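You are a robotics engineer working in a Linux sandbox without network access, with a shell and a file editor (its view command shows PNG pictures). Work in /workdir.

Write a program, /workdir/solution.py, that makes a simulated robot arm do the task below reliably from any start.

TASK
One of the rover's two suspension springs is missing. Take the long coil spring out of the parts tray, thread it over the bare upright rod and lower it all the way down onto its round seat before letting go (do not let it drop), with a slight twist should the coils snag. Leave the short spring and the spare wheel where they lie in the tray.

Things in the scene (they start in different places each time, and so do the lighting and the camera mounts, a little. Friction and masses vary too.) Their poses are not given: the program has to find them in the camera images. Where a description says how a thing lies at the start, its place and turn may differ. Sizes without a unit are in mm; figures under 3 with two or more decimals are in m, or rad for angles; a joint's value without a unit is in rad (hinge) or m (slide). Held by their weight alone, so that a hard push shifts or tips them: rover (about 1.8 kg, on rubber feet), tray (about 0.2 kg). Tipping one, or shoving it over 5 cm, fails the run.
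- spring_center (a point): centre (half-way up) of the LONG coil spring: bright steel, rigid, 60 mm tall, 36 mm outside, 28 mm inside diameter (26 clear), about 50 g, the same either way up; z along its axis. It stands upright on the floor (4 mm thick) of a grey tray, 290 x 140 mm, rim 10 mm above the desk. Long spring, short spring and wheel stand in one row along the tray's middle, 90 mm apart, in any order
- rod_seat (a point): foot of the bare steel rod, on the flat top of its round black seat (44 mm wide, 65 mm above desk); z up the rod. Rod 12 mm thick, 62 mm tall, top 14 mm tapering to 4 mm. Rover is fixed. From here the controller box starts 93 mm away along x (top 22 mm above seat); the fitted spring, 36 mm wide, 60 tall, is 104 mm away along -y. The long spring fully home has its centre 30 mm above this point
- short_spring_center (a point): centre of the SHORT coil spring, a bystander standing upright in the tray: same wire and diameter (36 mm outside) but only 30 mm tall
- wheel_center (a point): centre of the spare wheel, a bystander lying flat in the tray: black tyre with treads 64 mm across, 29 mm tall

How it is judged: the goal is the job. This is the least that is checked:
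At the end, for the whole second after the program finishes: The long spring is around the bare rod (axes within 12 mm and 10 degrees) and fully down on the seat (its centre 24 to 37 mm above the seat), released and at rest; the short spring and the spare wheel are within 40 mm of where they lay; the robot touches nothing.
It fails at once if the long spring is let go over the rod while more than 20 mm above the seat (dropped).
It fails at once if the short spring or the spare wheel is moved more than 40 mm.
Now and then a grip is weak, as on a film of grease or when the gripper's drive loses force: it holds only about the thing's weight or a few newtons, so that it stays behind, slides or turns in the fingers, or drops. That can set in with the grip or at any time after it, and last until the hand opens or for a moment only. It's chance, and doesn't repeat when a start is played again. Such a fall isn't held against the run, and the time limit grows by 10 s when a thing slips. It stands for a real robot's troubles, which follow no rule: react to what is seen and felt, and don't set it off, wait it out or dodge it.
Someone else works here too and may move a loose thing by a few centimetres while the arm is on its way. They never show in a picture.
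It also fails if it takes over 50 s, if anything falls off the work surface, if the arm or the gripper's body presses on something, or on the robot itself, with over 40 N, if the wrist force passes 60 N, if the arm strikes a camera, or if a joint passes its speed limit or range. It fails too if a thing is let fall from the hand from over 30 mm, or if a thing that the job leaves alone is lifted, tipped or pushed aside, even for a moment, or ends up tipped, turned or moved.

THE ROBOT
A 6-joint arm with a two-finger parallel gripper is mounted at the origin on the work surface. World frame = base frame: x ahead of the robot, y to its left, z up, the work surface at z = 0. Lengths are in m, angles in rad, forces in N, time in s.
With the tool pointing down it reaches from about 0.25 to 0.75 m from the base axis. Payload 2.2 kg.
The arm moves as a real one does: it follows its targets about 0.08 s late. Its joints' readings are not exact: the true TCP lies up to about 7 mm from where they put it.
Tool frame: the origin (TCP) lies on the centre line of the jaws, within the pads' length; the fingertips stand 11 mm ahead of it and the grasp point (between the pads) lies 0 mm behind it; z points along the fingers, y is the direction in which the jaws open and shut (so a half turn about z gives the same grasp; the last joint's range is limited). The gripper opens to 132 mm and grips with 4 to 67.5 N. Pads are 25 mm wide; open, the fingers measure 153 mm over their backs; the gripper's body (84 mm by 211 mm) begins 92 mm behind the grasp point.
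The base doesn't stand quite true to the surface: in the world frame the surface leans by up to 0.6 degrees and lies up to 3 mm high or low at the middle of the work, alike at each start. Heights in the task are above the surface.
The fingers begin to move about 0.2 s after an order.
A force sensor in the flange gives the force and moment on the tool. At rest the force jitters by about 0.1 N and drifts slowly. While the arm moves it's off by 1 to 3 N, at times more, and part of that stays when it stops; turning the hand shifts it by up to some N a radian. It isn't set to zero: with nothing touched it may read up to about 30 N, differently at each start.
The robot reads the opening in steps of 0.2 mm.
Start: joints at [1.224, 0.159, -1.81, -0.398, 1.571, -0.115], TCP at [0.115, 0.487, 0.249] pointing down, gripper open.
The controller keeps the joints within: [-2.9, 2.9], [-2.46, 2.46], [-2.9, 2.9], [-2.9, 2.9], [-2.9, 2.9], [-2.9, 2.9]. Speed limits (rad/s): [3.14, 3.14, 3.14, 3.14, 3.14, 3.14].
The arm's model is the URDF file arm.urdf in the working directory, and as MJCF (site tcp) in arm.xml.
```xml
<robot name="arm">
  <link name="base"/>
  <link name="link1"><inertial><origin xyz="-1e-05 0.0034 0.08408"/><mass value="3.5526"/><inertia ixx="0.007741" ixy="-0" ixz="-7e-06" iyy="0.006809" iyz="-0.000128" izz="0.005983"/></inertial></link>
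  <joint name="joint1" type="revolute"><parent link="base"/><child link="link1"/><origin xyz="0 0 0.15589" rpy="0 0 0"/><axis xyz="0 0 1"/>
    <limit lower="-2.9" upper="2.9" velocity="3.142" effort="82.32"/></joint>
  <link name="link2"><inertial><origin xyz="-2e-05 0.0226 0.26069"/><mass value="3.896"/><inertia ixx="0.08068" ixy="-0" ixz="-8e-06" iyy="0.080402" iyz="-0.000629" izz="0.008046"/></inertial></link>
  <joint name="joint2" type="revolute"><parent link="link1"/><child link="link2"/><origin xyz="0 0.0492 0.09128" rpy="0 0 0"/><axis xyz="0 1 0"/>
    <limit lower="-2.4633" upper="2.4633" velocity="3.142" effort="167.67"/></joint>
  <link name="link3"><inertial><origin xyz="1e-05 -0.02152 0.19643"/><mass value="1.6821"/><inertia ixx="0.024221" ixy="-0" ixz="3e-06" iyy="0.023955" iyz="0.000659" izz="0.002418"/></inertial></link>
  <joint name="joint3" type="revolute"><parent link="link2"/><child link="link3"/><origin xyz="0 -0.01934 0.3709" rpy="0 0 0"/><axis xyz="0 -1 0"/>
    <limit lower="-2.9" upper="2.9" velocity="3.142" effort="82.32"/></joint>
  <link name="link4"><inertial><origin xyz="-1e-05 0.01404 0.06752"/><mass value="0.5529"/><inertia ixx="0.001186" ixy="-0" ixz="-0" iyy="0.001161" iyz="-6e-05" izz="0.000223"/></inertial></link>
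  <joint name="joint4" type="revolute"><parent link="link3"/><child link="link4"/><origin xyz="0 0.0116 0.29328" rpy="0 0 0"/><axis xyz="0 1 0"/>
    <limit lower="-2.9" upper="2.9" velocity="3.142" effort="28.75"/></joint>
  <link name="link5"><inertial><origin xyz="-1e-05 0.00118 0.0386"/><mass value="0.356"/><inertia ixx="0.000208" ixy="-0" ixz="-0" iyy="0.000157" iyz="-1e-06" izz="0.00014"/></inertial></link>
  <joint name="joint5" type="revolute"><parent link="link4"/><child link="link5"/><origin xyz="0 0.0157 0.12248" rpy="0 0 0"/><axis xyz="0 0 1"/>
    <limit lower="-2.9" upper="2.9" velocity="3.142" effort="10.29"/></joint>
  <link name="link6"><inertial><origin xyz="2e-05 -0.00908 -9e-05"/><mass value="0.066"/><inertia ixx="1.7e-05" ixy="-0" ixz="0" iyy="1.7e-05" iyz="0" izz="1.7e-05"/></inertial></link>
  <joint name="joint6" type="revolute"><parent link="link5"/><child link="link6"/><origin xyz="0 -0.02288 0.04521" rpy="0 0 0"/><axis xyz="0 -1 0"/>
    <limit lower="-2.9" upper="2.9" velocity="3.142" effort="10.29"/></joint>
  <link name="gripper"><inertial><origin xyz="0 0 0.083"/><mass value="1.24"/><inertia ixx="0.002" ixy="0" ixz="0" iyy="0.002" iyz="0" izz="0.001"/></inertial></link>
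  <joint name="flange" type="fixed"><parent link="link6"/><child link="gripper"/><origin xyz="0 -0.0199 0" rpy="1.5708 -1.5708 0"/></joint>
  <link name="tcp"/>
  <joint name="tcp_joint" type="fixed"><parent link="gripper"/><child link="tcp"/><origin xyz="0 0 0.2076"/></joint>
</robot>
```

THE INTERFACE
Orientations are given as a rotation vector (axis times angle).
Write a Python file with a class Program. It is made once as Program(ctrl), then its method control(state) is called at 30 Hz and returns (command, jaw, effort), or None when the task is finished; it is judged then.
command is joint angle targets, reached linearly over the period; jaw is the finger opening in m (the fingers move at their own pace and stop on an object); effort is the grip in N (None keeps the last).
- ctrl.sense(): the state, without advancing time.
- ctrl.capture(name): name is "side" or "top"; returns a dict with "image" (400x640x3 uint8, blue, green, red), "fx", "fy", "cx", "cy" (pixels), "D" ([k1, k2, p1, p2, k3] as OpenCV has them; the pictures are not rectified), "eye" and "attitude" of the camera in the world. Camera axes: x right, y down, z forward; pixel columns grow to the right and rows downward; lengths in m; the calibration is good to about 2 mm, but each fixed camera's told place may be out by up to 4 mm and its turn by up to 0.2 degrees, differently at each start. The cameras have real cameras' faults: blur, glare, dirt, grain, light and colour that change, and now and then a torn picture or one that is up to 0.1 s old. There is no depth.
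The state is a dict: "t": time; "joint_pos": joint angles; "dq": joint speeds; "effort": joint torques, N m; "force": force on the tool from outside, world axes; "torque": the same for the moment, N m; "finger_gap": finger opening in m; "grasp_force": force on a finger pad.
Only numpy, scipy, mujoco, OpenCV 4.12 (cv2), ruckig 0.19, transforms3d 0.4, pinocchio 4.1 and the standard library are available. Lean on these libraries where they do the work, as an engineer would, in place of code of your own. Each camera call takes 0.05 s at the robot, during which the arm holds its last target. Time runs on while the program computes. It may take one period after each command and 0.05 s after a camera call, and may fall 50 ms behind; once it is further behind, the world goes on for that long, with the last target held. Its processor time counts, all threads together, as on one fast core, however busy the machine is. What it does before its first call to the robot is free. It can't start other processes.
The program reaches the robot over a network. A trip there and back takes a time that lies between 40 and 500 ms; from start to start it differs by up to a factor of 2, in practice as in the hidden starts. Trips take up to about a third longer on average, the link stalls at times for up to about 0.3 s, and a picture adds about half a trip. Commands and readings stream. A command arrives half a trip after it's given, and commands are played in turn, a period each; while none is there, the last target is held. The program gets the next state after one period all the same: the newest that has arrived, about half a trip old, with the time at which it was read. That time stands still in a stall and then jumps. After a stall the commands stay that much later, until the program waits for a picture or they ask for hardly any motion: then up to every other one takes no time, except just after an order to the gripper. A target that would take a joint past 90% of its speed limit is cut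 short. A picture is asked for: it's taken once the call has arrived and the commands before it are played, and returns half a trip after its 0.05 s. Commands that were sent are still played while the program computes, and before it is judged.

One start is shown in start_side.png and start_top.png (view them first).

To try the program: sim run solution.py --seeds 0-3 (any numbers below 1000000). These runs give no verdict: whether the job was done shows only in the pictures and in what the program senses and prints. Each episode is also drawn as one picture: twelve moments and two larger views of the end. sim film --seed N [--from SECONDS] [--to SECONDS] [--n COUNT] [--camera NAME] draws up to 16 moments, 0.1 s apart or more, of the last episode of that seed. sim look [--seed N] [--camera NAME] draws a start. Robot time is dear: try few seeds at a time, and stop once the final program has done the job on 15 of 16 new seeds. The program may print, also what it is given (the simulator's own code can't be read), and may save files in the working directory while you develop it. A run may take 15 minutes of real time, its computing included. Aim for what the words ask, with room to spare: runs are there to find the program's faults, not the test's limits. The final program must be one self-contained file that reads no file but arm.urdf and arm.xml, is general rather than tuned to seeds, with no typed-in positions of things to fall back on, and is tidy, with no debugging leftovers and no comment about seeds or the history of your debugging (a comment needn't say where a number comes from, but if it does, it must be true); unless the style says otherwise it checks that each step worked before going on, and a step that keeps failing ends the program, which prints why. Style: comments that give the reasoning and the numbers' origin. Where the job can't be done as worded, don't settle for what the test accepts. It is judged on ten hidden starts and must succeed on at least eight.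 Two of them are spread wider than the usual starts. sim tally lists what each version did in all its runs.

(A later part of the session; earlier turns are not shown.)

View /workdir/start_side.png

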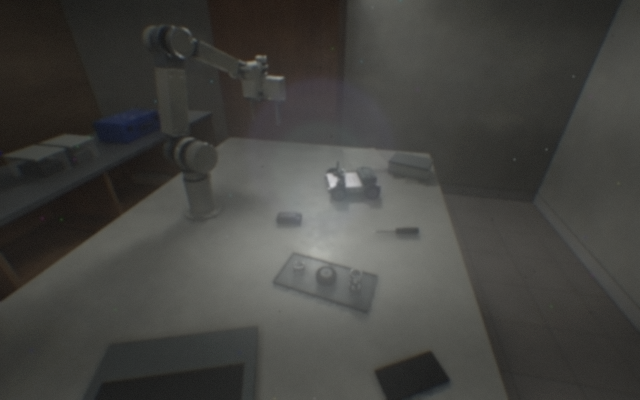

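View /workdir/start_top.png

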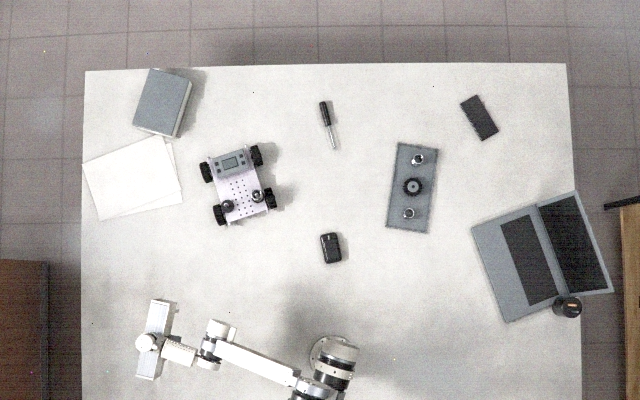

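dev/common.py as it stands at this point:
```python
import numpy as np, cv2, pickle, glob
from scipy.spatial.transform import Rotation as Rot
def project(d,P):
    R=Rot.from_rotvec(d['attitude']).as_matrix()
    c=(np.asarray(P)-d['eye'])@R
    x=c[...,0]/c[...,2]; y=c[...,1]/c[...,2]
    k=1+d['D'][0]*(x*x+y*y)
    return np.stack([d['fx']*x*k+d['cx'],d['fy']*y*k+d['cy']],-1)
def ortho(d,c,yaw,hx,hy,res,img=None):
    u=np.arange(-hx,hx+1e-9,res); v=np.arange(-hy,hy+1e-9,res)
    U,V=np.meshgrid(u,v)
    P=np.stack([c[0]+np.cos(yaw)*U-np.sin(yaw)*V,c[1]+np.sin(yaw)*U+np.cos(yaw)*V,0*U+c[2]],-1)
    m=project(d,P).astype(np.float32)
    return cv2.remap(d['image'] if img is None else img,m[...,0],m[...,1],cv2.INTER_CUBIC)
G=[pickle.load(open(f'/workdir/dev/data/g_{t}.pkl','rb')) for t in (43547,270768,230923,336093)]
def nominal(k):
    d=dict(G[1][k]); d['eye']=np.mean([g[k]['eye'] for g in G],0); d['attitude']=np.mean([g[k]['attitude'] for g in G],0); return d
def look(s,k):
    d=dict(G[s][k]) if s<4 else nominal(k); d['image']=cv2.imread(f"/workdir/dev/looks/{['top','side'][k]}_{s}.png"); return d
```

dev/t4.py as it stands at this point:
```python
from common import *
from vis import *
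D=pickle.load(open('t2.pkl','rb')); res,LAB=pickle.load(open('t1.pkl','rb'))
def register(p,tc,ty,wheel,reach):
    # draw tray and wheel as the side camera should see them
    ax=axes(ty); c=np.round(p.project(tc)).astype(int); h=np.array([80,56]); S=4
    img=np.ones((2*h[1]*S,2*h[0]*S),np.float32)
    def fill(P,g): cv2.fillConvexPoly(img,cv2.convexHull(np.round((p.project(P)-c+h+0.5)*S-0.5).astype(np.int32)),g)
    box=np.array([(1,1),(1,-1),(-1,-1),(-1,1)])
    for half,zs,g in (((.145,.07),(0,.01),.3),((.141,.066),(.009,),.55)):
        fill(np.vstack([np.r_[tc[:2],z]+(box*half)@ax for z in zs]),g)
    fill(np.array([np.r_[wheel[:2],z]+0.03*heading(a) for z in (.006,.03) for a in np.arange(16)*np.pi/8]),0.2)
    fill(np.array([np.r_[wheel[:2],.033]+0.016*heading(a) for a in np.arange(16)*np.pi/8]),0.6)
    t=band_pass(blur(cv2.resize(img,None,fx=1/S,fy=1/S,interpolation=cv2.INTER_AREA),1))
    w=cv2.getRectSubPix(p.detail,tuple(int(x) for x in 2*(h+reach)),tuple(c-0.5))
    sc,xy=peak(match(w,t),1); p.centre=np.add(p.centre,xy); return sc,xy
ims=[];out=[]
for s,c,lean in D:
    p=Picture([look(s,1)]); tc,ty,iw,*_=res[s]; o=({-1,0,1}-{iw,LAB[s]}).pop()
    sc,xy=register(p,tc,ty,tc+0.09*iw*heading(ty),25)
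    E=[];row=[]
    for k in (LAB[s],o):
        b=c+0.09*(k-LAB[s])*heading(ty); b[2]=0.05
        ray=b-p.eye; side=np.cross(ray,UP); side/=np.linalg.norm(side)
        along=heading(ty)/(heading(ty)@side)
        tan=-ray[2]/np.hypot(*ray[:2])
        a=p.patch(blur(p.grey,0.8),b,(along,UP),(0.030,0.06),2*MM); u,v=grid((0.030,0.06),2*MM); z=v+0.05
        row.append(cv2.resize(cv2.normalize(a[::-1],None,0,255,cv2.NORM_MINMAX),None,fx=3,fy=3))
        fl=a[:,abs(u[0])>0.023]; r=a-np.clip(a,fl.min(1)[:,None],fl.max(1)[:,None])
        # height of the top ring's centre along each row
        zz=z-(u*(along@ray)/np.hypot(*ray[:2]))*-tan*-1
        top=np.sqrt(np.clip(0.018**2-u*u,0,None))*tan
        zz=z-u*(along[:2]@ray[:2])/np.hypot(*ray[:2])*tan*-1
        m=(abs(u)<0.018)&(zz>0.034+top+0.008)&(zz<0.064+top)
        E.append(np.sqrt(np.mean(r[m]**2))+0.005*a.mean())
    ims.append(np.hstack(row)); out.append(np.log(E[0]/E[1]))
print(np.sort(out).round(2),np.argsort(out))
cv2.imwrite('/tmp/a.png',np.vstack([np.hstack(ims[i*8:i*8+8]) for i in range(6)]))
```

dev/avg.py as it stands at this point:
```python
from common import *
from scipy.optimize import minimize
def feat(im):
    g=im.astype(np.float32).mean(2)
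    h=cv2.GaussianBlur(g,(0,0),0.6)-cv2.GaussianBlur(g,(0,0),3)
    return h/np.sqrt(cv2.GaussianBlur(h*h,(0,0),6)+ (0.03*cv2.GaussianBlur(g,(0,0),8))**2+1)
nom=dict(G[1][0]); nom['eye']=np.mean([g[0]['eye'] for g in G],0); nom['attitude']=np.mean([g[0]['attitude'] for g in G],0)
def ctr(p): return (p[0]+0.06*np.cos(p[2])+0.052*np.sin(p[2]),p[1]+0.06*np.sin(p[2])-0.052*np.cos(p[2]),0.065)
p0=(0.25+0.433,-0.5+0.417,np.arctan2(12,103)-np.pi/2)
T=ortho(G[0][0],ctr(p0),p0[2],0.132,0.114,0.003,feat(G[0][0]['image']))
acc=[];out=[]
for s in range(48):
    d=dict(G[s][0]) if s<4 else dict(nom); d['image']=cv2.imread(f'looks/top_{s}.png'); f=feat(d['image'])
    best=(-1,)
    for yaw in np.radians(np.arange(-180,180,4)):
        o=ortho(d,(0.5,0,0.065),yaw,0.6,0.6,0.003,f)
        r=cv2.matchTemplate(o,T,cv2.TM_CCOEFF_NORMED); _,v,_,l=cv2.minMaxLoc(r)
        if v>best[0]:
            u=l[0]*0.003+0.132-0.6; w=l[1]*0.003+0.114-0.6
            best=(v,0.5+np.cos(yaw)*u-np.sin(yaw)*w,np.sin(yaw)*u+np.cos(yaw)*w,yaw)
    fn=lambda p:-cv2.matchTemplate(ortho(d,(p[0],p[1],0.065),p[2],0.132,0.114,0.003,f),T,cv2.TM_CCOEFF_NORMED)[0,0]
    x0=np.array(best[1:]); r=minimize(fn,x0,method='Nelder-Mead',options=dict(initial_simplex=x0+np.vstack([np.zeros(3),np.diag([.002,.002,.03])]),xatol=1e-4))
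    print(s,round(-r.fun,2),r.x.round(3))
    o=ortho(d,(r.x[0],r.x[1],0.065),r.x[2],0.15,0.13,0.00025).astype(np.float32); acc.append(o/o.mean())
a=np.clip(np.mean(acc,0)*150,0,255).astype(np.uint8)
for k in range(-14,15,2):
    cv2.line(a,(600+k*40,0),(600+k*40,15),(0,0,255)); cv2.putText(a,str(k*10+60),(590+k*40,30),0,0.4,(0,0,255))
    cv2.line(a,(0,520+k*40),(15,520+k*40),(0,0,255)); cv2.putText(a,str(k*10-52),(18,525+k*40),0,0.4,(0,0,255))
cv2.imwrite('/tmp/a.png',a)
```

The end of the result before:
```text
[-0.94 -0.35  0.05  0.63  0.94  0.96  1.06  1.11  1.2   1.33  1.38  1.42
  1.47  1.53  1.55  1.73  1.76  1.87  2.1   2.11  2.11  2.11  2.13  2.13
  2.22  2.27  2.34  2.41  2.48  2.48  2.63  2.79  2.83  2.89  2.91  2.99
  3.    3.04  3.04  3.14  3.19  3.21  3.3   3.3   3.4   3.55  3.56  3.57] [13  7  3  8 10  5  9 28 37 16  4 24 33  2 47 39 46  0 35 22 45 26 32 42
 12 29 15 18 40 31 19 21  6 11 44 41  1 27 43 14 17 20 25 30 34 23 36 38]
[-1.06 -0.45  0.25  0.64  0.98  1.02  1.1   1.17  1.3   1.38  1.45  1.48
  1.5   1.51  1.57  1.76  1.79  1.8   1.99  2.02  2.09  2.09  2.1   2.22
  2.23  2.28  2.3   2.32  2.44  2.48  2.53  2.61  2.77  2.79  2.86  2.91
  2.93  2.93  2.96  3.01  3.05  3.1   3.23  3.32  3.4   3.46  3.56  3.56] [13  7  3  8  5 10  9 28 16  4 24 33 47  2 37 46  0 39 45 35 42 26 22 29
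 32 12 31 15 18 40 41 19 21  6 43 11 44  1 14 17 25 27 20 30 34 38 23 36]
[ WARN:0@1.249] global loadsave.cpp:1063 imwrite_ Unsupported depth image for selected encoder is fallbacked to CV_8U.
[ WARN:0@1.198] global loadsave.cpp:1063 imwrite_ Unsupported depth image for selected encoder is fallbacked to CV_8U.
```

```bash
cd /workdir/dev; python - <<'E'
s=open('t4.py').read().replace('(0.030,0.06)','(0.036,0.06)')
a=s.index("        fl=");b=s.index("        # height of")
s=s[:a]+"""        pts=b+u[...,None]*along+v[...,None]*UP
        past=abs((p.at_height(pts,0.008)-tc)@heading(ty))-0.145
        r=np.full(a.shape,np.nan)
        for zone in (past<-0.014,past>0.012):
            fl=zone&(abs(u)>0.023)
            lo=np.where(fl,a,np.inf).min(1)[:,None]; hi=np.where(fl,a,-np.inf).max(1)[:,None]
            ok=zone&(fl.sum(1)>2)[:,None]
            r[ok]=(a-np.clip(a,lo,hi))[ok]
"""+s[b:]
s=s.replace("E.append(np.sqrt(np.mean(r[m]**2))+0.005*a.mean())","E.append(np.sqrt(np.nanmean(r[m]**2))+0.005*a.mean()); f=np.isfinite(r[m]).mean(); f<0.5 and print(s,k,round(f,2),E[-1])")
open('t4.py','w').write(s)
E
python t4.py
```

```text
5 -1 0.31 4.9697247200060914
12 -1 0.42 14.540680396184642
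15 -1 0.33 1.499055025740232
24 -1 0.34 2.5318287560690855
37 -1 0.23 20.147623896757306
45 1 0.45 2.946595701550329
[-0.29  0.07  0.1   0.52  0.66  0.67  0.9   0.94  1.15  1.3   1.37  1.38
  1.5   1.57  1.73  1.74  1.85  1.87  1.87  1.94  2.03  2.1   2.11  2.27
  2.38  2.39  2.41  2.46  2.48  2.48  2.69  2.7   2.79  2.83  2.89  2.91
  3.    3.04  3.04  3.04  3.07  3.19  3.21  3.3   3.31  3.55  3.56  3.94] [ 8 12 28  9 46 32 16 10 24  5 45  4 47  7 39  2  0 34  3 15 37 35 26 13
 42 29 18 33 40 31 22 38 21  6 11 44  1 41 27 43 19 17 20 25 14 23 36 30]
[ WARN:0@1.497] global loadsave.cpp:1063 imwrite_ Unsupported depth image for selected encoder is fallbacked to CV_8U.
```

```bash
cd /workdir; cat > solution.py <<'E'
"""Take the long spring out of the tray and thread it over the rover's bare rod.

The top camera's stated pose may be some 12 mm out at the desk and the arm's
readings 7 mm, while the spring clears the rod by only 7 mm all round. So the
hand grips at 45 degrees: its body then leaves fingers and spring in the top
camera's view, the hand is measured in the same picture as its target, and
both errors cancel. The wrist force finds the seat.

Positions are as the top camera sees them ("seen") unless they are called
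"arm" positions, which are the arm's own: seen = arm + offset.
"""
from collections import namedtuple
from functools import cached_property

import cv2
import mujoco
import numpy as np
import ruckig
from scipy.optimize import minimize
from scipy.spatial.transform import Rotation

cv2.setNumThreads(1)  # all threads count against the processor time

MM = 1e-3
PERIOD = 1 / 30
UP = np.array([0.0, 0.0, 1.0])

# Sizes from the task description.
TRAY_FLOOR = 4 * MM
SEAT_TOP = 65 * MM
ROD_LENGTH = 62 * MM
LONG, SHORT = 60 * MM, 30 * MM
SPRING_RADIUS = 18 * MM
WIRE = 4 * MM
SLOT_PITCH = 90 * MM

TILT = np.radians(45)
OPENING = 62 * MM    # 13 mm free beside the spring, and fingers well inside the neighbours
GRIP = 12.0          # N: ample for 0.5 N, yet the spring slides before a jam gets harsh
HELD_GAP = (30 * MM, 39 * MM)  # the jaws read about 34 mm on the coils
GRASP_HEIGHT = 39 * MM  # above the spring's foot: it hangs plumb, fingertips 22 mm above the foot
GRASP_DEPTH = 3 * MM    # its axis lies this far behind the TCP, to cross the pads' full width
TOUCH = 3.5          # N: the sensor is off by up to 3 N while the arm moves
BUMP = 9.0           # N: the same with room for the inertia of quicker moves


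class Failure(Exception):
    """A step cannot be done; the program ends and says why."""


class Retry(Exception):
    """The spring is not in the hand as it should be; find it and pick it anew."""


def heading(angle):
    return np.array([np.cos(angle), np.sin(angle), 0.0])


def axes(angle):
    return np.array([heading(angle), heading(angle + np.pi / 2)])


def with_z(point, z):
    return np.array([point[0], point[1], z])


def flat_distance(a, b):
    return np.hypot(a[0] - b[0], a[1] - b[1])


# ---------------------------------------------------------------- pictures

def blur(img, sigma):
    return cv2.GaussianBlur(img, (0, 0), sigma)


def band_pass(img, pixel=1.0):
    """Keep detail of one to a few camera pixels; drop grain, shading and glare."""
    return blur(img, 0.6 * pixel) - blur(img, 3.0 * pixel)


def grid(half, step):
    return np.meshgrid(*(step * np.arange(-round(h / step), round(h / step) + 1) for h in half))


def peak(score, step):
    """Best value of a score map and where it lies from the map's centre."""
    _, best, _, at = cv2.minMaxLoc(score)
    return best, (np.array(at) - (np.array(score.shape[::-1]) - 1) / 2) * step


def match(img, template):
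    return cv2.matchTemplate(img, template, cv2.TM_CCOEFF_NORMED)


class Picture:
    """The median of a few frames, which outvotes a torn or stale one."""

    def __init__(self, frames):
        images = np.array([f["image"] for f in frames], np.float32)
        level = images.mean(axis=(1, 2, 3), keepdims=True)
        self.bgr = np.median(images * (level.mean() / level), axis=0)
        self.grey = self.bgr.mean(axis=2)
        f = frames[0]
        self.eye = np.array(f["eye"])
        self.rotation = Rotation.from_rotvec(f["attitude"]).as_matrix()
        self.focal = np.array([f["fx"], f["fy"]])
        self.centre = np.array([f["cx"], f["cy"]])
        self.lens = f["D"]

    @cached_property
    def detail(self):
        """Band-passed grey at unit local contrast; plain areas stay near zero."""
        h = band_pass(self.grey)
        return h / np.sqrt(blur(h * h, 6) + (0.03 * blur(self.grey, 8)) ** 2 + 1)

    def project(self, points):
        """OpenCV's lens model, without the Jacobians that make projectPoints slow."""
        c = (points - self.eye) @ self.rotation
        x, y = c[..., 0] / c[..., 2], c[..., 1] / c[..., 2]
        k1, k2, p1, p2, k3 = self.lens
        r2 = x * x + y * y
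        radial = 1 + r2 * (k1 + r2 * (k2 + r2 * k3))
        u = x * radial + 2 * p1 * x * y + p2 * (r2 + 2 * x * x)
        v = y * radial + 2 * p2 * x * y + p1 * (r2 + 2 * y * y)
        return np.stack([u, v], axis=-1) * self.focal + self.centre

    def at_height(self, points, z):
        """Where the lines of sight through the points reach height z."""
        ray = points - self.eye
        return self.eye + ray * (z - self.eye[2]) / ray[..., 2:]

    def lean(self, point):
        """How far a thing here seems to move sideways per unit of extra height."""
        return (self.at_height(point + UP * MM, point[2]) - point) / MM

    def patch(self, img, centre, plane, half, step):
        """The image resampled on a metric grid in a plane."""
        u, v = grid(half, step)
        pixels = self.project(centre + u[..., None] * plane[0] + v[..., None] * plane[1])
        return cv2.remap(img, pixels.astype(np.float32), None, cv2.INTER_CUBIC,
                         borderMode=cv2.BORDER_REPLICATE)


class Sweep:
    """A level patch, read at points that are all shifted by up to `reach` together."""

    def __init__(self, pic, img, centre, plane, radius, reach, step):
        self.pic, self.centre, self.plane, self.step = pic, centre, plane, step
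        self.img = pic.patch(img, centre, plane, (radius + reach,) * 2, step)
        self.size = (2 * round(reach / step) + 1,) * 2

    def at(self, point):
        uv = self.plane @ (self.pic.at_height(point, self.centre[2]) - self.centre)
        return cv2.getRectSubPix(self.img, self.size, tuple(uv / self.step + len(self.img) // 2))

    def best(self, score):
        fine = 4
        score = cv2.resize(score.astype(np.float32), None, fx=fine, fy=fine, interpolation=cv2.INTER_CUBIC)
        value, shift = peak(score, self.step / fine)
        return value, shift @ self.plane


# ------------------------------------------------------ rover, tray, wheel

# A model is a stack of flat shapes seen from above, in mm:
# (x, y, z of the top, half length or radius, half width or None for a disc, grey).
# What the task does not state was measured on averaged top pictures.
Model = namedtuple("Model", "z half ground shapes")
Pose = namedtuple("Pose", "centre yaw")

BARE_SEAT = (-59, 52)
ROVER = Model(60 * MM, (132 * MM, 116 * MM), 1.0, [
    *[(x, y, 50, 34, 14, 0.1) for x in (-75, 73) for y in (-87, 87)],               # wheels
    (0, 0, 60, 109, 70, 0.9),                                                       # deck
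    *[(x, y, 60, 2.8, None, 0.0) for x in range(-99, 10, 18) for y in (-20, 0, 20)],  # its holes
    (71, 0, 87, 37, 58, 0.55), (73, 0, 87, 17, 26, 0.25), (73, 0, 87, 14, 23, 0.5),  # controller
    *[(x, y, 87, 5, 5, 0.25) for x in (61, 86) for y in (-42, 42)],                 # its buttons
    (*BARE_SEAT, 65, 22, None, 0.2),
    (-59, -52, 65, 22, None, 0.2), (-59, -52, 127, 17, None, 0.5)])                 # fitted spring
TRAY = Model(8 * MM, (164 * MM, 88 * MM), 1.0, [(0, 0, 10, 145, 70, 0.35), (0, 0, 8, 141, 66, 0.55)])
WHEEL = Model(30 * MM, (40 * MM, 40 * MM), 0.5,
              [(0, 0, 25, 32, None, 0.1), (0, 0, 33, 17, None, 0.7), (0, 0, 33, 4, None, 0.2)])
COARSE = 4 * MM
PIXEL = 3.3 * MM  # of the top camera, at the desk


def outside(u, v, a, b):
    """Signed distance to a disc (b is None) or a box."""
    return np.hypot(u, v) - a * MM if b is None else np.maximum(abs(u) - a * MM, abs(v) - b * MM)


def paint(model, step, lean=(0.0, 0.0)):
    """The model as Picture.detail would show it, with each shape's parallax."""
    u, v = grid(model.half, step)
    img = np.full(u.shape, model.ground)
    for x, y, z, a, b, grey in model.shapes:
        rise = z * MM - model.z
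        edge = outside(u - x * MM - lean[0] * rise, v - y * MM - lean[1] * rise, a, b)
        img += (grey - img) * np.clip(0.5 - edge / step, 0, 1)
    return band_pass(img.astype(np.float32), PIXEL / step)


def turned(template, span):
    """The template at every fourth degree up to span."""
    middle = (np.array(template.shape[::-1]) - 1) / 2
    n = int(np.hypot(*template.shape)) // 2
    copies = []
    for degrees in range(0, span, 4):
        warp = cv2.getRotationMatrix2D(tuple(middle), -degrees, 1)
        warp[:, 2] += n - middle
        copies.append((np.radians(degrees), cv2.warpAffine(template, warp, (2 * n + 1,) * 2)))
    return copies


def refine(pic, model, pose):
    step = 2 * MM
    template = paint(model, step, axes(pose.yaw) @ pic.lean(pose.centre))

    def misfit(p):
        return -match(pic.patch(pic.detail, with_z(p, model.z), axes(p[2]), model.half, step), template)[0, 0]

    start = with_z(pose.centre, pose.yaw)
    simplex = np.vstack([start, start + np.diag([2 * MM, 2 * MM, 0.03])])
    fit = minimize(misfit, start, method="Nelder-Mead",
                   options={"initial_simplex": simplex, "xatol": 3e-4, "fatol": 1e-3})
    return -fit.fun, Pose(with_z(fit.x, model.z), fit.x[2])


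def desk_view(pic, img, z):
    """The desk ahead of the robot, a little beyond its reach, and that view's centre."""
    centre = np.array([0.5, 0.0, z])
    return pic.patch(img, centre, axes(0), (0.5, 0.8), COARSE), centre


def locate(pic, model, templates):
    img, centre = desk_view(pic, pic.detail, model.z)
    hits = [(*peak(cv2.matchTemplate(img, t, cv2.TM_CCORR), COARSE), yaw) for yaw, t in templates]
    _, shift, yaw = max(hits, key=lambda hit: hit[0])
    return refine(pic, model, Pose(centre + with_z(shift, 0), yaw))


def find_wheel(pic, near, reach):
    near, step = with_z(near, WHEEL.z), MM / 2
    img = pic.patch(pic.detail, near, axes(0), np.add(WHEEL.half, reach), step)
    score, shift = peak(match(img, paint(WHEEL, step, pic.lean(near))), step)
    return score, near + with_z(shift, 0)


def top_points(model, pose):
    """Points on the model's upper surfaces, as obstacles for the hand."""
    u, v = (w.ravel() for w in grid(model.half, 8 * MM))
    height = np.zeros(len(u))
    for x, y, z, a, b, _ in model.shapes:
        inside = outside(u - x * MM, v - y * MM, a, b) < 4 * MM
        height[inside] = np.maximum(height[inside], z * MM)
    points = with_z(pose.centre, 0) + np.c_[u, v] @ axes(pose.yaw) + np.outer(height, UP)
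    return points[height > 0]


# ----------------------------------------------------------------- springs

def ring_map(pic, near, reach, plane):
    """Score for an upright spring's top coil: a thin ring, brighter than either side of it.

    Each of the 36 spokes saturates, so that a glint cannot pull the centre aside.
    """
    sweep = Sweep(pic, pic.grey, near, plane, SPRING_RADIUS + WIRE, reach, MM)
    scale = 0.2 * np.median(sweep.img) + 1
    score = 0
    for angle in np.linspace(0, 2 * np.pi, 36, endpoint=False):
        inner, wire, outer = (sweep.at(near + (SPRING_RADIUS + k * WIRE) * heading(angle))
                              for k in (-1.5, -0.5, 0.5))
        score += (np.tanh((wire - inner) / scale) + np.tanh((wire - outer) / scale)) / 72
    return sweep, score


def find_ring(pic, near, reach):
    sweep, score = ring_map(pic, near, reach, axes(0))
    value, shift = sweep.best(score)
    return value, near + shift


def parallax_vote(top, tray, wheel, rings):
    """Log odds that the first of two springs is the long one, from the top view.

    The three parts stand in one row at a known pitch, and a taller one's top
    seems 3 to 6 mm further from the camera. Centres are good to about 1.2 mm.
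    """
    def misfit(lengths):
        feet = [wheel] + [top.at_height(r, TRAY_FLOOR + h) for r, h in zip(rings, lengths)]
        along, across = axes(tray.yaw) @ (np.array(feet) - tray.centre).T
        along -= SLOT_PITCH * np.round(along / SLOT_PITCH)
        return 3 * (along.var() + across.var()) / (2 * (1.2 * MM) ** 2)

    return misfit((SHORT, LONG)) - misfit((LONG, SHORT))


def register_side(side, tray, wheel):
    """Shift the side camera's principal point until it agrees with the top one on the tray."""
    half, fine, reach = np.array([80, 56]), 4, 10  # pixels; both cameras' errors make up to about 8
    middle = np.round(side.project(tray.centre))
    img = np.ones(2 * fine * half[::-1], np.float32)
    box = np.array([(1, 1), (1, -1), (-1, -1), (-1, 1)])
    disc = np.array([heading(a) for a in np.linspace(0, 2 * np.pi, 16)])
    for centre, outline, heights, grey in (
            (tray.centre, box * (145, 70) @ axes(tray.yaw), (0, 10), 0.3),
            (tray.centre, box * (141, 66) @ axes(tray.yaw), (9,), 0.55),
            (wheel, 30 * disc, (6, 30), 0.2), (wheel, 16 * disc, (33,), 0.6)):
        points = np.vstack([with_z(centre, z * MM) + outline * MM for z in heights])
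        pixels = np.round((side.project(points) - middle + half + 0.5) * fine - 0.5)
        cv2.fillConvexPoly(img, cv2.convexHull(pixels.astype(np.int32)), grey)
    template = band_pass(blur(cv2.resize(img, 2 * half, interpolation=cv2.INTER_AREA), 1))
    window = cv2.getRectSubPix(side.detail, 2 * (half + reach), tuple(middle - 0.5))
    side.centre = side.centre + peak(match(window, template), 1)[1]


def upper_half_contrast(side, tray, foot):
    """How much the side view shows where only a long spring would reach."""
    centre = with_z(foot, 50 * MM)
    ray = centre - side.eye
    level = np.hypot(*ray[:2])
    slope = -ray[2] / level
    # Rows run along the tray, so that the background, rim included, is alike within each.
    along = heading(tray.yaw)
    along /= along @ np.cross(ray, UP) / level
    half, step = (36 * MM, 60 * MM), 2 * MM
    u, v = grid(half, step)
    img = side.patch(blur(side.grey, 0.8), centre, (along, UP), half, step)
    behind = side.at_height(centre + u[..., None] * along + v[..., None] * UP, TRAY.z)
    past_end = abs((behind - tray.centre) @ heading(tray.yaw)) - 145 * MM
    far_wall = np.sqrt(np.clip(SPRING_RADIUS ** 2 - u * u, 0, None))
    height = centre[2] + v + (u * (along @ ray) / level - far_wall) * slope - TRAY_FLOOR
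    upper = (abs(u) < SPRING_RADIUS) & (height > SHORT + 8 * MM) & (height < LONG)
    excess = [0.0]
    for zone in (past_end < -14 * MM, past_end > 12 * MM):  # either side of the tray's blurred end
        flank = zone & (abs(u) > 23 * MM)
        low = np.where(flank, img, np.inf).min(axis=1, keepdims=True)
        high = np.where(flank, img, -np.inf).max(axis=1, keepdims=True)
        excess.extend((img - np.clip(img, low, high))[upper & zone & (flank.sum(axis=1) > 2)[:, None]])
    return np.sqrt(np.mean(np.square(excess))) + 0.005 * img.mean()


# -------------------------------------------------------------------- hand

def find_hand(pic, tcp, rotation, gap, near, reach):
    """Score and the offset (seen - arm) of the hand, searched within reach of `near`.

    The outline below (mm, tool frame) was measured on top pictures. Edges count
    whichever side is brighter, as the hand passes over both desk and black parts.
    """
    centre = tcp + near
    plane = np.array([np.cross(rotation[:, 1], UP), rotation[:, 1]])
    top = np.sign(rotation[2, 0])  # the side of the tool's x that faces up
    facing = np.sign(rotation[:, 1] @ (pic.eye - centre))  # the side of its y that the camera sees
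    inner = gap / MM / 2

    def place(x, y, z):
        return centre + rotation @ (top * x, y, z) * MM

    edges = [((26, y, z), (26, y + 25, z)) for z in (-110, -208) for y in (-100, -75, 50, 75)]
    edges += [((26, -105 * facing, z), (26, -105 * facing, z + 40)) for z in (-200, -160)]
    for side in (-1, 1):
        x = -12.5 if side == facing else 12.5
        edges += [((x, side * (inner + 8.5), 9), (x, side * (inner + 10.5), -25)),
                  ((x, side * (inner + 10.5), -25), (x, side * (inner + 12.5), -60)),
                  ((12.5, side * (inner + 1), 11), (12.5, side * (inner + 8), 11))]
    grey = Sweep(pic, pic.grey, centre, plane, 190 * MM, reach, MM)
    scale = 0.03 * np.median(grey.img) + 1
    score = 0
    for ends in edges:
        a, b = (pic.at_height(place(*end), centre[2]) for end in ends)
        across = np.cross(b - a, UP) / np.linalg.norm(b - a) * 2 * MM
        contrast = np.mean([grey.at(p + across) - grey.at(p - across) for p in np.linspace(a, b, 8)], axis=0)
        score += np.log1p(abs(contrast) / scale) / len(edges)

    # The pads are the only thin orange things about.
    blue, _, red = cv2.split(pic.bgr)
    orange = Sweep(pic, band_pass((red - blue) / (red + blue + 10)), centre, plane, 80 * MM, reach, MM)
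    pads = np.mean([orange.at(place(12.5 if side == facing else 4, side * (inner + 1), z))
                    for side in (-1, 1) for z in range(-45, 9, 4)], axis=0)
    score += 0.7 * pads / max(pads.max(), 0.02)
    value, shift = grey.best(score)
    return value, near + shift


def attitude(azimuth, flipped):
    """Fingers pointing down and towards azimuth; the body's bracket is on top unless flipped."""
    z = heading(azimuth) * np.sin(TILT) - UP * np.cos(TILT)
    y = heading(azimuth + np.pi / 2) * (1 if flipped else -1)
    return np.c_[np.cross(y, z), y, z]


def pointing(rotation):
    """The level direction in which the fingers point."""
    return with_z(rotation[:, 2], 0) / np.sin(TILT)


class Arm:
    # Centres and half sizes in mm, tool frame, with the jaws at OPENING: two fingers,
    # their carriages, the body and its bracket (from the task and from top pictures).
    BOXES = np.array([[(0, 37, -40), (13, 6, 51)], [(0, -37, -40), (13, 6, 51)],
                      [(0, 0, -101), (15, 70, 9)], [(0, 0, -159), (26, 106, 49)],
                      [(-42, 0, -120), (16, 18, 28)]]) * MM
    WRIST_RADIUS = 50 * MM

    def __init__(self):
        self.model = mujoco.MjModel.from_xml_path("arm.xml")
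        self.data = mujoco.MjData(self.model)

    def forward(self, q):
        self.data.qpos[:] = q
        mujoco.mj_kinematics(self.model, self.data)
        return self.data.site_xpos[0].copy(), self.data.site_xmat[0].reshape(3, 3).copy()

    def inverse(self, tcp, rotation, q):
        """Damped Newton steps from q; None if the pose is out of reach or of the joints' range."""
        q, jacobian = q.copy(), np.zeros((6, 6))
        for _ in range(40):
            p, r = self.forward(q)
            error = np.r_[tcp - p, Rotation.from_matrix(rotation @ r.T).as_rotvec()]
            if abs(error).max() < 1e-5:
                q[5] = (q[5] + np.pi) % (2 * np.pi) - np.pi
                return q if np.all(abs(q) < self.model.jnt_range[:, 1] - 0.03) else None
            mujoco.mj_comPos(self.model, self.data)
            mujoco.mj_jacSite(self.model, self.data, jacobian[:3], jacobian[3:], 0)
            step = np.linalg.solve(jacobian.T @ jacobian + 1e-5 * np.eye(6), jacobian.T @ error)
            q += step * min(1, 0.4 / abs(step).max())
        return None

    def posture(self, tcp, rotation):
        """The solution with elbow up and wrist as at the start."""
        bearing = np.arctan2(tcp[1], tcp[0])
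        roll = np.arctan2(rotation[1, 1], rotation[0, 1]) + np.pi / 2 - bearing
        return self.inverse(tcp, rotation, np.array([bearing, 0.4, -1.6, -0.43, np.pi / 2, -roll]))

    def clearance(self, q, obstacles):
        """Least distance of hand and wrist from the points, and of the wrist from the desk."""
        tcp, rotation = self.forward(q)
        local = (obstacles - tcp) @ rotation
        beyond = np.maximum(abs(local[:, None] - self.BOXES[:, 0]) - self.BOXES[:, 1], 0)
        joints = self.data.xpos[4:7]
        wrist = min(np.linalg.norm(obstacles[:, None] - joints, axis=2).min(), joints[:, 2].min())
        return min(np.linalg.norm(beyond, axis=2).min(), wrist - self.WRIST_RADIUS)


def profile(distance, speed, acceleration):
    """Fractions of the way, one per period, for a jerk-limited move from rest to rest."""
    request, trajectory = ruckig.InputParameter(1), ruckig.Trajectory(1)
    distance = max(distance, 1e-6)
    request.target_position = [distance]
    request.max_velocity, request.max_acceleration = [speed], [acceleration]
    request.max_jerk = [6 * acceleration]
    ruckig.Ruckig(1).calculate(request, trajectory)
    times = np.linspace(0, trajectory.duration, int(trajectory.duration / PERIOD) + 2)
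    return [trajectory.at_time(t)[0][0] / distance for t in times[1:]]


# --------------------------------------------------------------------- job

class Program:
    """The job is one generator; each `yield` lets a control period pass."""

    def __init__(self, ctrl):
        self.ctrl = ctrl
        self.arm = Arm()
        self.rover_templates = turned(paint(ROVER, COARSE), 360)
        self.tray_templates = turned(paint(TRAY, COARSE), 180)
        self.state = self.q = None
        self.jaw = OPENING
        self.offset = np.zeros(3)
        self.steps = self.job()

    def control(self, state):
        self.state = state
        if self.q is None:
            self.q = np.array(state["joint_pos"])
        try:
            next(self.steps)
        except StopIteration:
            return None
        return self.q, self.jaw, GRIP

    def say(self, text):
        print(f"{self.state['t']:5.1f} s  {text}")

    # -- motion

    def wait(self, seconds):
        for _ in range(round(seconds / PERIOD)):
            yield

    def wait_until(self, done, seconds):
        for _ in range(round(seconds / PERIOD)):
            if done():
                return True
            yield
        return False

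    def settle(self):
        yield from self.wait(0.15)
        yield from self.wait_until(lambda: abs(self.state["joint_pos"] - self.q).max() < 0.003
                                   and abs(self.state["dq"]).max() < 0.02, 1.0)

    def resting_force(self):
        yield from self.settle()
        readings = []
        for _ in range(4):
            readings.append(self.state["force"])
            yield
        return np.mean(readings, axis=0)

    def target(self):
        return self.arm.forward(self.q)

    def aim(self, tcp, rotation):
        q = self.arm.inverse(tcp, rotation, self.q)
        if q is None:
            raise Failure(f"cannot reach {tcp.round(3)}")
        self.q = q

    def swing(self, tcp, rotation, speed):
        goal = self.arm.posture(tcp, rotation)
        if goal is None:
            raise Failure(f"cannot reach {tcp.round(3)}")
        yield from self.swing_joints(goal, speed)

    def swing_joints(self, goal, speed):
        start = self.q
        for s in profile(abs(goal - start).max(), speed, 1.8 * speed):
            self.q = start + s * (goal - start)
            yield

    def line(self, tcp, speed=0.15, stop=lambda: False):
        """Move straight to an arm position; False if `stop` cut the move short."""
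        start, rotation = self.target()
        for s in profile(np.linalg.norm(tcp - start), speed, 0.5):
            if stop():
                return False
            self.aim(start + s * (tcp - start), rotation)
            yield
        return True

    def open_hand(self):
        self.jaw = OPENING
        if not (yield from self.wait_until(lambda: self.state["finger_gap"] > OPENING - 4 * MM, 2.0)):
            raise Failure("the hand does not open")

    def holding(self):
        return HELD_GAP[0] < self.state["finger_gap"] < HELD_GAP[1]

    def choose_attitude(self, tcp, options):
        """The best (azimuth, flipped, cost) that is within reach, here and above, and keeps clear."""
        obstacles = self.obstacles()
        rated = []
        for azimuth, flipped, cost in options:
            rotation = attitude(azimuth, flipped)
            q = self.arm.posture(tcp, rotation)
            if q is not None and self.arm.posture(with_z(tcp, self.CARRY), rotation) is not None:
                room = self.arm.clearance(q, obstacles)
                if room > 2 * MM:
                    rated.append((cost + max(0, 15 * MM - room) / (5 * MM), azimuth, flipped))
        if not rated:
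            raise Failure(f"no way for the hand to get at {tcp.round(3)}")
        return attitude(*min(rated)[1:])

    def sideways(self, point, flipped):
        """Options near square to the arm's plane, where the wrist alone gives the tilt.

        The hand leans away from the top camera at the rod, where the view matters most.
        """
        side = np.sign(self.seat[1] - self.first.eye[1])
        square = np.arctan2(point[1], point[0]) - side * np.pi / 2
        return [(square + turn, flipped, abs(turn)) for turn in np.radians(np.arange(-60, 61, 15))]

    # The spring's foot passes 35 mm above the rods: room for 10 mm of height error and a slip.
    CARRY = SEAT_TOP + ROD_LENGTH + 35 * MM + GRASP_HEIGHT

    # -- looking

    def picture(self, camera):
        return Picture([self.ctrl.capture(camera) for _ in range(3)])

    def look(self):
        yield from self.settle()
        return self.picture("top")

    def look_at_hand(self, reach):
        """Update the offset; return the picture and the TCP as seen in it."""
        for _ in range(2):
            pic = yield from self.look()
            state = self.ctrl.sense()
            tcp, rotation = self.arm.forward(state["joint_pos"])
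            score, offset = find_hand(pic, tcp, rotation, state["finger_gap"], self.offset, reach)
            self.say(f"hand {score:.2f} {(offset / MM).round(1)}")
            if score > 0.8:
                self.offset = offset
                return pic, tcp + offset
        raise Failure("cannot make out the hand in the top picture")

    def obstacles(self):
        disc = np.array([r * heading(a) for r in (0.5, 1) for a in np.linspace(0, 2 * np.pi, 24)])
        return np.vstack([top_points(ROVER, self.rover),
                          with_z(self.seat, SEAT_TOP + ROD_LENGTH) + 6 * MM * disc,
                          with_z(self.wheel, 33 * MM) + 32 * MM * disc,
                          with_z(self.short, TRAY_FLOOR + SHORT) + SPRING_RADIUS * disc])

    def set_rover(self, pose):
        self.rover = pose
        self.seat = with_z(pose.centre + np.array(BARE_SEAT) * MM @ axes(pose.yaw), SEAT_TOP)

    def survey(self):
        """Find rover, tray and parts; return the long spring's foot."""
        for _ in range(3):
            self.first = top = self.picture("top")
            side = self.picture("side")
            rover_score, rover = locate(top, ROVER, self.rover_templates)
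            tray_score, self.tray = locate(top, TRAY, self.tray_templates)
            slots = [self.tray.centre + k * SLOT_PITCH * heading(self.tray.yaw) for k in (-1, 0, 1)]
            wheels = [find_wheel(top, slot, 12 * MM) for slot in slots]
            wheel_score, self.wheel = max(wheels, key=lambda w: w[0])
            found = [find_ring(top, with_z(slot, 50 * MM), 15 * MM)
                     for slot in slots if flat_distance(slot, self.wheel) > SLOT_PITCH / 2]
            rings = [ring for _, ring in found]
            self.say(f"rover {rover_score:.2f} tray {tray_score:.2f} wheel {wheel_score:.2f} rings {found[0][0]:.2f} {found[1][0]:.2f}")
            if min(rover_score, tray_score, wheel_score) < 0.35:
                why = "cannot make out the rover, the tray and the wheel"
                continue
            register_side(side, self.tray, self.wheel)
            first, second = (upper_half_contrast(side, self.tray, ring) for ring in rings)
            votes = parallax_vote(top, self.tray, self.wheel, rings), 2 * np.log(first / second)
            self.say(f"votes {votes}")
            odds = np.clip(votes, -5, 5).sum()
            if abs(odds) < 1:
                why = "cannot tell the long spring from the short one"
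                continue
            long, short = rings if odds > 0 else rings[::-1]
            self.short = top.at_height(short, TRAY_FLOOR + SHORT)
            self.set_rover(rover)
            return with_z(top.at_height(long, TRAY_FLOOR + LONG), TRAY_FLOOR)
        raise Failure(why)

    # -- the steps

    def pick_upright(self, foot):
        def grasp_point(rotation):
            return foot + GRASP_HEIGHT * UP + GRASP_DEPTH * pointing(rotation) - self.offset

        rotation = self.choose_attitude(foot + GRASP_HEIGHT * UP, self.sideways(foot, False))
        standoff = 65 * MM * (UP - pointing(rotation))
        yield from self.swing(with_z(grasp_point(rotation) + standoff, self.CARRY), rotation, 1.5)
        yield from self.line(grasp_point(rotation) + standoff, 0.25)
        pic, _ = yield from self.look_at_hand(22 * MM)
        score, ring = find_ring(pic, foot + LONG * UP, 45 * MM)
        self.say(f"ring {score:.2f} moved {((ring - foot) / MM).round(1)}")
        foot = ring - LONG * UP
        rest = self.state["force"]
        yield from self.line(grasp_point(rotation) + standoff)
        yield from self.line(grasp_point(rotation), 0.08, lambda: np.linalg.norm(self.state["force"] - rest) > BUMP)
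        pic, tcp = yield from self.look_at_hand(5 * MM)
        score, ring = find_ring(pic, foot + LONG * UP, 12 * MM)
        self.say(f"ring {score:.2f} moved {((ring - foot) / MM).round(1)}")
        foot = ring - LONG * UP
        yield from self.line(grasp_point(rotation))
        self.jaw = 0.0
        yield from self.wait(0.3)
        yield from self.wait_until(lambda: self.state["grasp_force"] > 0.8 * GRIP, 1.0)
        self.say(f"gap {self.state['finger_gap']} {self.state['grasp_force']}")
        pic, tcp = yield from self.look_at_hand(5 * MM)
        score, ring = find_ring(pic, foot + LONG * UP, 8 * MM)
        self.say(f"held ring {score:.2f} {(np.array([pointing(rotation), rotation[:, 1]]) @ (ring - tcp) / MM).round(1)}")
        yield from self.line(with_z(self.target()[0], self.CARRY))

    def fit(self):
        rotation = self.choose_attitude(self.seat + GRASP_HEIGHT * UP, self.sideways(self.seat, False))
        ahead = pointing(rotation)
        yield from self.swing(with_z(self.seat + GRASP_DEPTH * ahead - self.offset, self.CARRY), rotation, 0.8)
        if not self.holding():
            raise Retry("lost")
        pic, tcp = yield from self.look_at_hand(14 * MM)
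        score, ring = find_ring(pic, tcp - GRASP_DEPTH * ahead + (LONG - GRASP_HEIGHT) * UP, 8 * MM)
        self.say(f"held ring {score:.2f} {(np.array([ahead, rotation[:, 1]]) @ (ring - tcp) / MM).round(1)}")
        home = self.seat + GRASP_DEPTH * ahead + GRASP_HEIGHT * UP - self.offset
        yield from self.line(home + (ROD_LENGTH + 20 * MM) * UP)
        rest = yield from self.resting_force()

        def stop():
            return np.linalg.norm(self.state["force"] - rest) > TOUCH or not self.holding()

        if (yield from self.line(home + 14 * MM * UP, 0.03, stop)):
            yield from self.line(home - 14 * MM * UP, 0.008, stop)
        touched = self.arm.forward(self.state["joint_pos"])[0]
        self.say(f"stopped {(touched - home) / MM} {self.state['force'] - rest}")
        yield from self.line(with_z(home, touched[2]))
        pic, tcp = yield from self.look_at_hand(5 * MM)
        score, ring = find_ring(pic, self.seat + LONG * UP, 10 * MM)
        self.say(f"seated ring {score:.2f} {((ring - self.seat) / MM).round(1)} {self.state['force'] - rest}")
        if touched[2] - home[2] > 14 * MM:
            raise Failure("stuck")
        yield from self.open_hand()
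        yield from self.line(self.target()[0] + 70 * MM * UP - 50 * MM * ahead)
        pic = yield from self.look()
        score, ring = find_ring(pic, self.seat + LONG * UP, 10 * MM)
        self.say(f"final ring {score:.2f} {((ring - self.seat) / MM).round(1)}")

    def job(self):
        try:
            foot = self.survey()
            yield from self.pick_upright(foot)
            yield from self.fit()
        except (Failure, Retry) as why:
            self.say(f"stopped: {why}")
            yield from self.look()
E
cat > dev/wrap.py <<'E'
import sys
src=open('/workdir/solution.py').read()
extra=open(sys.argv[1]).read() if len(sys.argv)>1 else ''
open('/workdir/dev/rec.py','w').write(src+extra+'''

import pickle, os
_P=Program
class _C:
    def __init__(s,c,o): s.c=c; s.o=o; s.pics=[]
    def sense(s): return s.c.sense()
    def capture(s,n):
        d=s.c.capture(n); s.pics.append(dict(d,name=n,st=s.c.sense(),offset=s.o.offset.copy())); return d
class Program(_P):
    def __init__(s,c):
        _P.__init__(s,_C(c,s)); s.log=[]
    def control(s,st):
        r=_P.control(s,st); s.log.append((st,s.q.copy(),s.jaw))
        if r is None or (st['t']>48 and not hasattr(s,'saved')):
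            s.saved=1
            tag='%d'%(abs(hash(tuple(np.round(s.ctrl.pics[0]['eye'],6))))%10**6)
            k=0
            while os.path.exists(f'dev/data/r_{tag}_{k}.pkl'): k+=1
            pickle.dump((s.log,s.ctrl.pics),open(f'dev/data/r_{tag}_{k}.pkl','wb')); print('saved',f'r_{tag}_{k}')
        return r
''')
E
cat > dev/t5.py <<'E'
import sys,os; sys.path.insert(0,'/workdir/dev'); sys.path.insert(0,'/workdir'); os.chdir('/workdir')
from common import look,pickle,np
import solution as S, time
res,LAB=pickle.load(open('dev/t1.pkl','rb'))
class C:
    def capture(s,n): return look(s.s,n=='side')
c=C(); P=S.Program(c); P.state={'t':0}; P.say=lambda t:print(t,end=' ')
for s in range(48):
    c.s=s; t=time.process_time(); print(s,end=' ')
    try: f=P.survey()
    except S.Failure as e: print(e); continue
    t=time.process_time()-t
    k=round((f-res[s][0])@S.heading(res[s][1])/0.09)
    o=P.sideways(f,False); R=P.choose_attitude(f+0.039*S.UP,o); q=P.arm.posture(f+0.039*S.UP,R); c1=P.arm.clearance(q,P.obstacles())
    g=P.seat+0.039*S.UP; R2=P.choose_attitude(g,P.sideways(g,False)); q2=P.arm.posture(g,R2); c2=P.arm.clearance(q2,P.obstacles())
    print('OK' if k==LAB[s] else 'WRONG','%.2fs'%t,q[3:].round(1),round(c1*1000),q2[3:].round(1),round(c2*1000))
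E
python dev/t5.py | sed 's/np.float..//g'
```

```text
0 rover 0.70 tray 0.76 wheel 0.89 rings 0.55 0.69 votes ((19.50386757692163), (3.128579147128632)) OK 0.64s [-0.5  2.3 -2.1] 15 [-0.2  2.3 -2. ] 24
1 rover 0.66 tray 0.74 wheel 0.83 rings 0.93 0.94 votes ((17.298804583303497), (6.2851316295851065)) OK 0.49s [-0.8  0.8  1.9] 30 [-0.8  0.8  1.9] 23
2 rover 0.68 tray 0.65 wheel 0.83 rings 0.90 0.89 votes ((15.082319109585255), (3.119060020283571)) OK 0.46s [-0.3  2.3 -2. ] 19 [-0.4  2.3 -2.1] 23
3 rover 0.61 tray 0.62 wheel 0.88 rings 0.72 0.81 votes ((-16.443725455033647), (-3.595494658846496)) OK 0.45s [-0.9  0.8  1.9] 14 [-0.6  0.8  1.8] 24
4 rover 0.73 tray 0.61 wheel 0.87 rings 0.93 0.91 votes ((18.8384013663479), (1.5862436466996188)) OK 0.45s [-0.5  2.3 -2.1] 15 [-0.4  2.3 -2.1] 23
5 rover 0.65 tray 0.70 wheel 0.86 rings 0.70 0.86 votes ((23.409772777966573), (2.785254208919974)) OK 0.47s [-0.5  0.8  1.8] 16 [-0.6  0.8  1.8] 23
6 rover 0.73 tray 0.73 wheel 0.87 rings 0.90 0.96 votes ((-9.262968982837771), (-5.582689853109397)) OK 0.45s [-0.5  2.3 -2.1] 15 [-0.   2.  -2.6] 20
7 rover 0.69 tray 0.75 wheel 0.89 rings 0.88 0.74 votes ((-27.976273638576142), (-4.797741402367883)) OK 0.46s [-0.8  0.8  1.9] 15 [-0.6  0.8  1.9] 25
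8 rover 0.66 tray 0.77 wheel 0.89 rings 0.93 0.95 votes ((2.2998074451490247), (-0.7877813316337549)) OK 0.50s [-0.6  2.3 -2.2] 17 [-0.5  2.3 -2.2] 23
9 rover 0.62 tray 0.64 wheel 0.87 rings 0.79 0.89 votes ((30.003848836709025), (2.075313622045142)) OK 0.46s [0.  0.9 2.1] 14 [-0.7  0.8  1.9] 24
10 rover 0.70 tray 0.69 wheel 0.87 rings 0.83 0.84 votes ((-9.45741355969322), (-1.8030870104647827)) OK 0.46s [-0.6  2.3 -2.2] 17 [-0.4  2.3 -2.1] 20
11 rover 0.69 tray 0.67 wheel 0.85 rings 0.94 0.83 votes ((7.430523626833885), (5.7684364754822814)) OK 0.43s [-0.5  2.3 -2.1] 28 [-0.5  2.3 -2.2] 24
12 rover 0.67 tray 0.65 wheel 0.84 rings 1.00 0.96 votes ((6.434719535087608), (-0.01820403292326187)) OK 0.44s [-1.5  0.8  1.6] 15 [-0.5  0.8  1.8] 24
13 rover 0.66 tray 0.73 wheel 0.86 rings 0.93 0.90 votes ((-24.960447389328174), (-7.161630928585306)) OK 0.43s [-0.8  0.8  1.9] 27 [-0.7  0.8  1.9] 24
14 rover 0.65 tray 0.70 wheel 0.88 rings 0.88 1.01 votes ((-11.1024303655635), (-6.595871203179035)) OK 0.47s [-0.8  0.8  1.8] 30 [-0.6  0.8  1.8] 23
15 rover 0.71 tray 0.73 wheel 0.85 rings 0.99 0.97 votes ((3.5412496190608094), (4.384744809255156)) OK 0.47s [-0.6  2.3 -2.2] 17 [-0.4  2.3 -2.1] 23
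16 rover 0.61 tray 0.71 wheel 0.87 rings 0.84 0.91 votes ((33.3496037560684), (1.912594217011901)) OK 0.50s [-0.6  0.8  1.8] 28 [-0.4  0.8  1.8] 23
17 rover 0.70 tray 0.75 wheel 0.86 rings 0.81 0.95 votes ((8.019288969031235), (5.883507233821031)) OK 0.46s [-0.6  2.3 -2.1] 28 [-1.4  2.4 -1.5] 16
18 rover 0.63 tray 0.66 wheel 0.86 rings 0.88 0.75 votes ((-23.137087632024834), (-5.724866482869287)) OK 0.49s [-0.5  0.8  1.8] 15 [-0.3  0.8  1.8] 25
19 rover 0.63 tray 0.72 wheel 0.89 rings 0.99 0.80 votes ((-17.236186538123235), (-3.6733689353559416)) OK 0.45s [-0.5  0.8  1.8] 27 [-0.4  0.8  1.8] 23
20 rover 0.66 tray 0.70 wheel 0.85 rings 0.83 0.94 votes ((15.944615163948228), (6.4188533364262375)) OK 0.46s [-0.9  0.8  1.9] 34 [-0.7  0.8  1.9] 23
21 rover 0.70 tray 0.71 wheel 0.82 rings 0.92 0.91 votes ((18.047670882666154), (5.03034972211513)) OK 0.47s [-0.4  2.3 -2. ] 36 [-0.4  2.3 -2.2] 23
22 rover 0.63 tray 0.73 wheel 0.90 rings 1.03 0.88 votes ((-22.141200125222536), (-5.778889401280122)) OK 0.47s [-0.6  0.8  1.8] 35 [-0.8  0.8  1.9] 24
23 rover 0.66 tray 0.68 wheel 0.84 rings 0.89 0.94 votes ((-21.957039061561083), (-6.945145529299848)) OK 0.46s [-0.3  2.3 -2. ] 21 [-0.4  2.3 -2.1] 22
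24 rover 0.67 tray 0.70 wheel 0.88 rings 0.85 0.95 votes ((20.54252827626679), (2.3331173489792367)) OK 0.43s [-0.7  0.8  1.8] 15 [-0.6  0.8  1.9] 24
25 rover 0.65 tray 0.67 wheel 0.82 rings 0.89 0.81 votes ((-4.494875432980661), (-5.939843392495527)) OK 0.47s [-0.6  2.3 -2.1] 13 [-1.3  2.4 -1.4] 20
26 rover 0.64 tray 0.71 wheel 0.84 rings 0.91 0.93 votes ((-13.495747895791311), (-4.022044497566666)) OK 0.50s [-0.3  2.3 -2. ] 15 [-0.5  2.2 -2.2] 23
27 rover 0.68 tray 0.75 wheel 0.92 rings 0.99 0.89 votes ((26.403045027126893), (5.030548404665115)) OK 0.43s [-0.5  0.8  1.8] 27 [-0.5  0.8  1.8] 24
28 rover 0.69 tray 0.76 wheel 0.93 rings 0.99 0.96 votes ((-4.959685743813656), (-0.2643256732589912)) OK 0.43s [-0.6  2.3 -2.1] 15 [-0.2  2.3 -2. ] 24
29 rover 0.72 tray 0.67 wheel 0.87 rings 0.96 0.93 votes ((-5.946131573538548), (-4.532246004310688)) OK 0.46s [-0.6  2.3 -2.1] 29 [-0.2  2.1 -2.4] 15
30 rover 0.63 tray 0.64 wheel 0.86 rings 1.00 0.94 votes ((-9.423812717020619), (-7.831390627259336)) OK 0.44s [-0.6  2.3 -2.2] 37 [-0.4  2.3 -2.2] 21
31 rover 0.67 tray 0.65 wheel 0.88 rings 0.79 0.98 votes ((15.199449378881988), (5.026889144195291)) OK 0.47s [-0.8  0.8  1.8] 27 [-0.5  0.8  1.8] 23
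32 rover 0.61 tray 0.71 wheel 0.85 rings 0.88 0.92 votes ((17.642596915795394), (1.482733852732617)) OK 0.47s [-0.8  0.8  1.9] 17 [-0.3  0.8  1.8] 23
33 rover 0.61 tray 0.66 wheel 0.86 rings 0.87 1.00 votes ((13.753638264910682), (4.665191663418476)) OK 0.46s [-1.   0.8  1.9] 18 [-0.3  0.8  1.8] 24
34 rover 0.67 tray 0.76 wheel 0.90 rings 0.93 0.91 votes ((12.39599812562488), (4.787296586684096)) OK 0.46s [-0.6  2.3 -2.1] 15 [-0.5  2.2 -2.2] 23
35 rover 0.65 tray 0.62 wheel 0.85 rings 0.89 0.92 votes ((-13.225192793137873), (-4.842870128170061)) OK 0.62s [-1.   0.8  1.9] 23 [-0.8  0.8  1.9] 24
36 rover 0.69 tray 0.68 wheel 0.80 rings 0.88 0.84 votes ((-12.592159303521225), (-6.799018038650592)) OK 0.69s [-0.6  2.3 -2.1] 14 [-1.3  2.3 -1.4] 20
37 rover 0.72 tray 0.74 wheel 0.88 rings 0.84 0.75 votes ((-24.65204848909608), (-4.078317338855621)) OK 0.46s [-1.   0.8  1.9] 13 [-0.7  0.8  1.9] 24
38 rover 0.59 tray 0.70 wheel 0.86 rings 0.97 0.98 votes ((11.428828688810274), (5.229103023975564)) OK 0.51s [-0.7  2.2 -2.2] 13 [-0.4  2.3 -2.1] 20
39 rover 0.62 tray 0.75 wheel 0.86 rings 0.41 0.78 votes ((-11.418217993760551), (-3.364777544497368)) OK 0.51s [-0.8  0.8  1.9] 28 [-0.5  0.8  1.8] 24
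40 rover 0.69 tray 0.73 wheel 0.92 rings 0.71 0.79 votes ((24.71527356552001), (5.607523646646408)) OK 0.44s [-0.6  0.8  1.8] 28 [-0.6  0.8  1.9] 24
41 rover 0.60 tray 0.68 wheel 0.85 rings 0.94 0.89 votes ((-14.879063339225056), (-5.73039863821516)) OK 0.45s [-0.5  2.3 -2.1] 28 [-0.4  2.3 -2.2] 24
42 rover 0.60 tray 0.53 wheel 0.83 rings 0.95 0.78 votes ((-9.751364438605352), (-4.736829349766528)) OK 0.44s [-0.6  2.3 -2.2] 29 [-0.5  2.2 -2.2] 23
43 rover 0.60 tray 0.63 wheel 0.87 rings 0.82 0.73 votes ((8.784372542458318), (5.645073650800117)) OK 0.44s [-0.5  2.3 -2.1] 29 [-0.4  2.3 -2.1] 25
44 rover 0.57 tray 0.63 wheel 0.86 rings 0.88 0.97 votes ((8.953934137120028), (5.673461109663594)) OK 0.45s [-0.5  2.3 -2.1] 31 [-0.3  2.3 -2.1] 24
45 rover 0.65 tray 0.68 wheel 0.91 rings 0.88 0.84 votes ((11.565171007486665), (1.924318993030455)) OK 0.48s [-0.6  2.3 -2.1] 15 [-0.4  2.3 -2.1] 25
46 rover 0.55 tray 0.60 wheel 0.82 rings 0.73 0.79 votes ((11.953625591160252), (0.5118233245277556)) OK 0.43s [-0.4  2.3 -2.1] 16 [-0.4  2.3 -2.1] 23
47 rover 0.65 tray 0.66 wheel 0.87 rings 0.82 0.80 votes ((-7.286561573252234), (-3.114460503107496)) OK 0.43s [-0.5  2.3 -2.1] 16 [-0.3  2.3 -2.1] 20
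```

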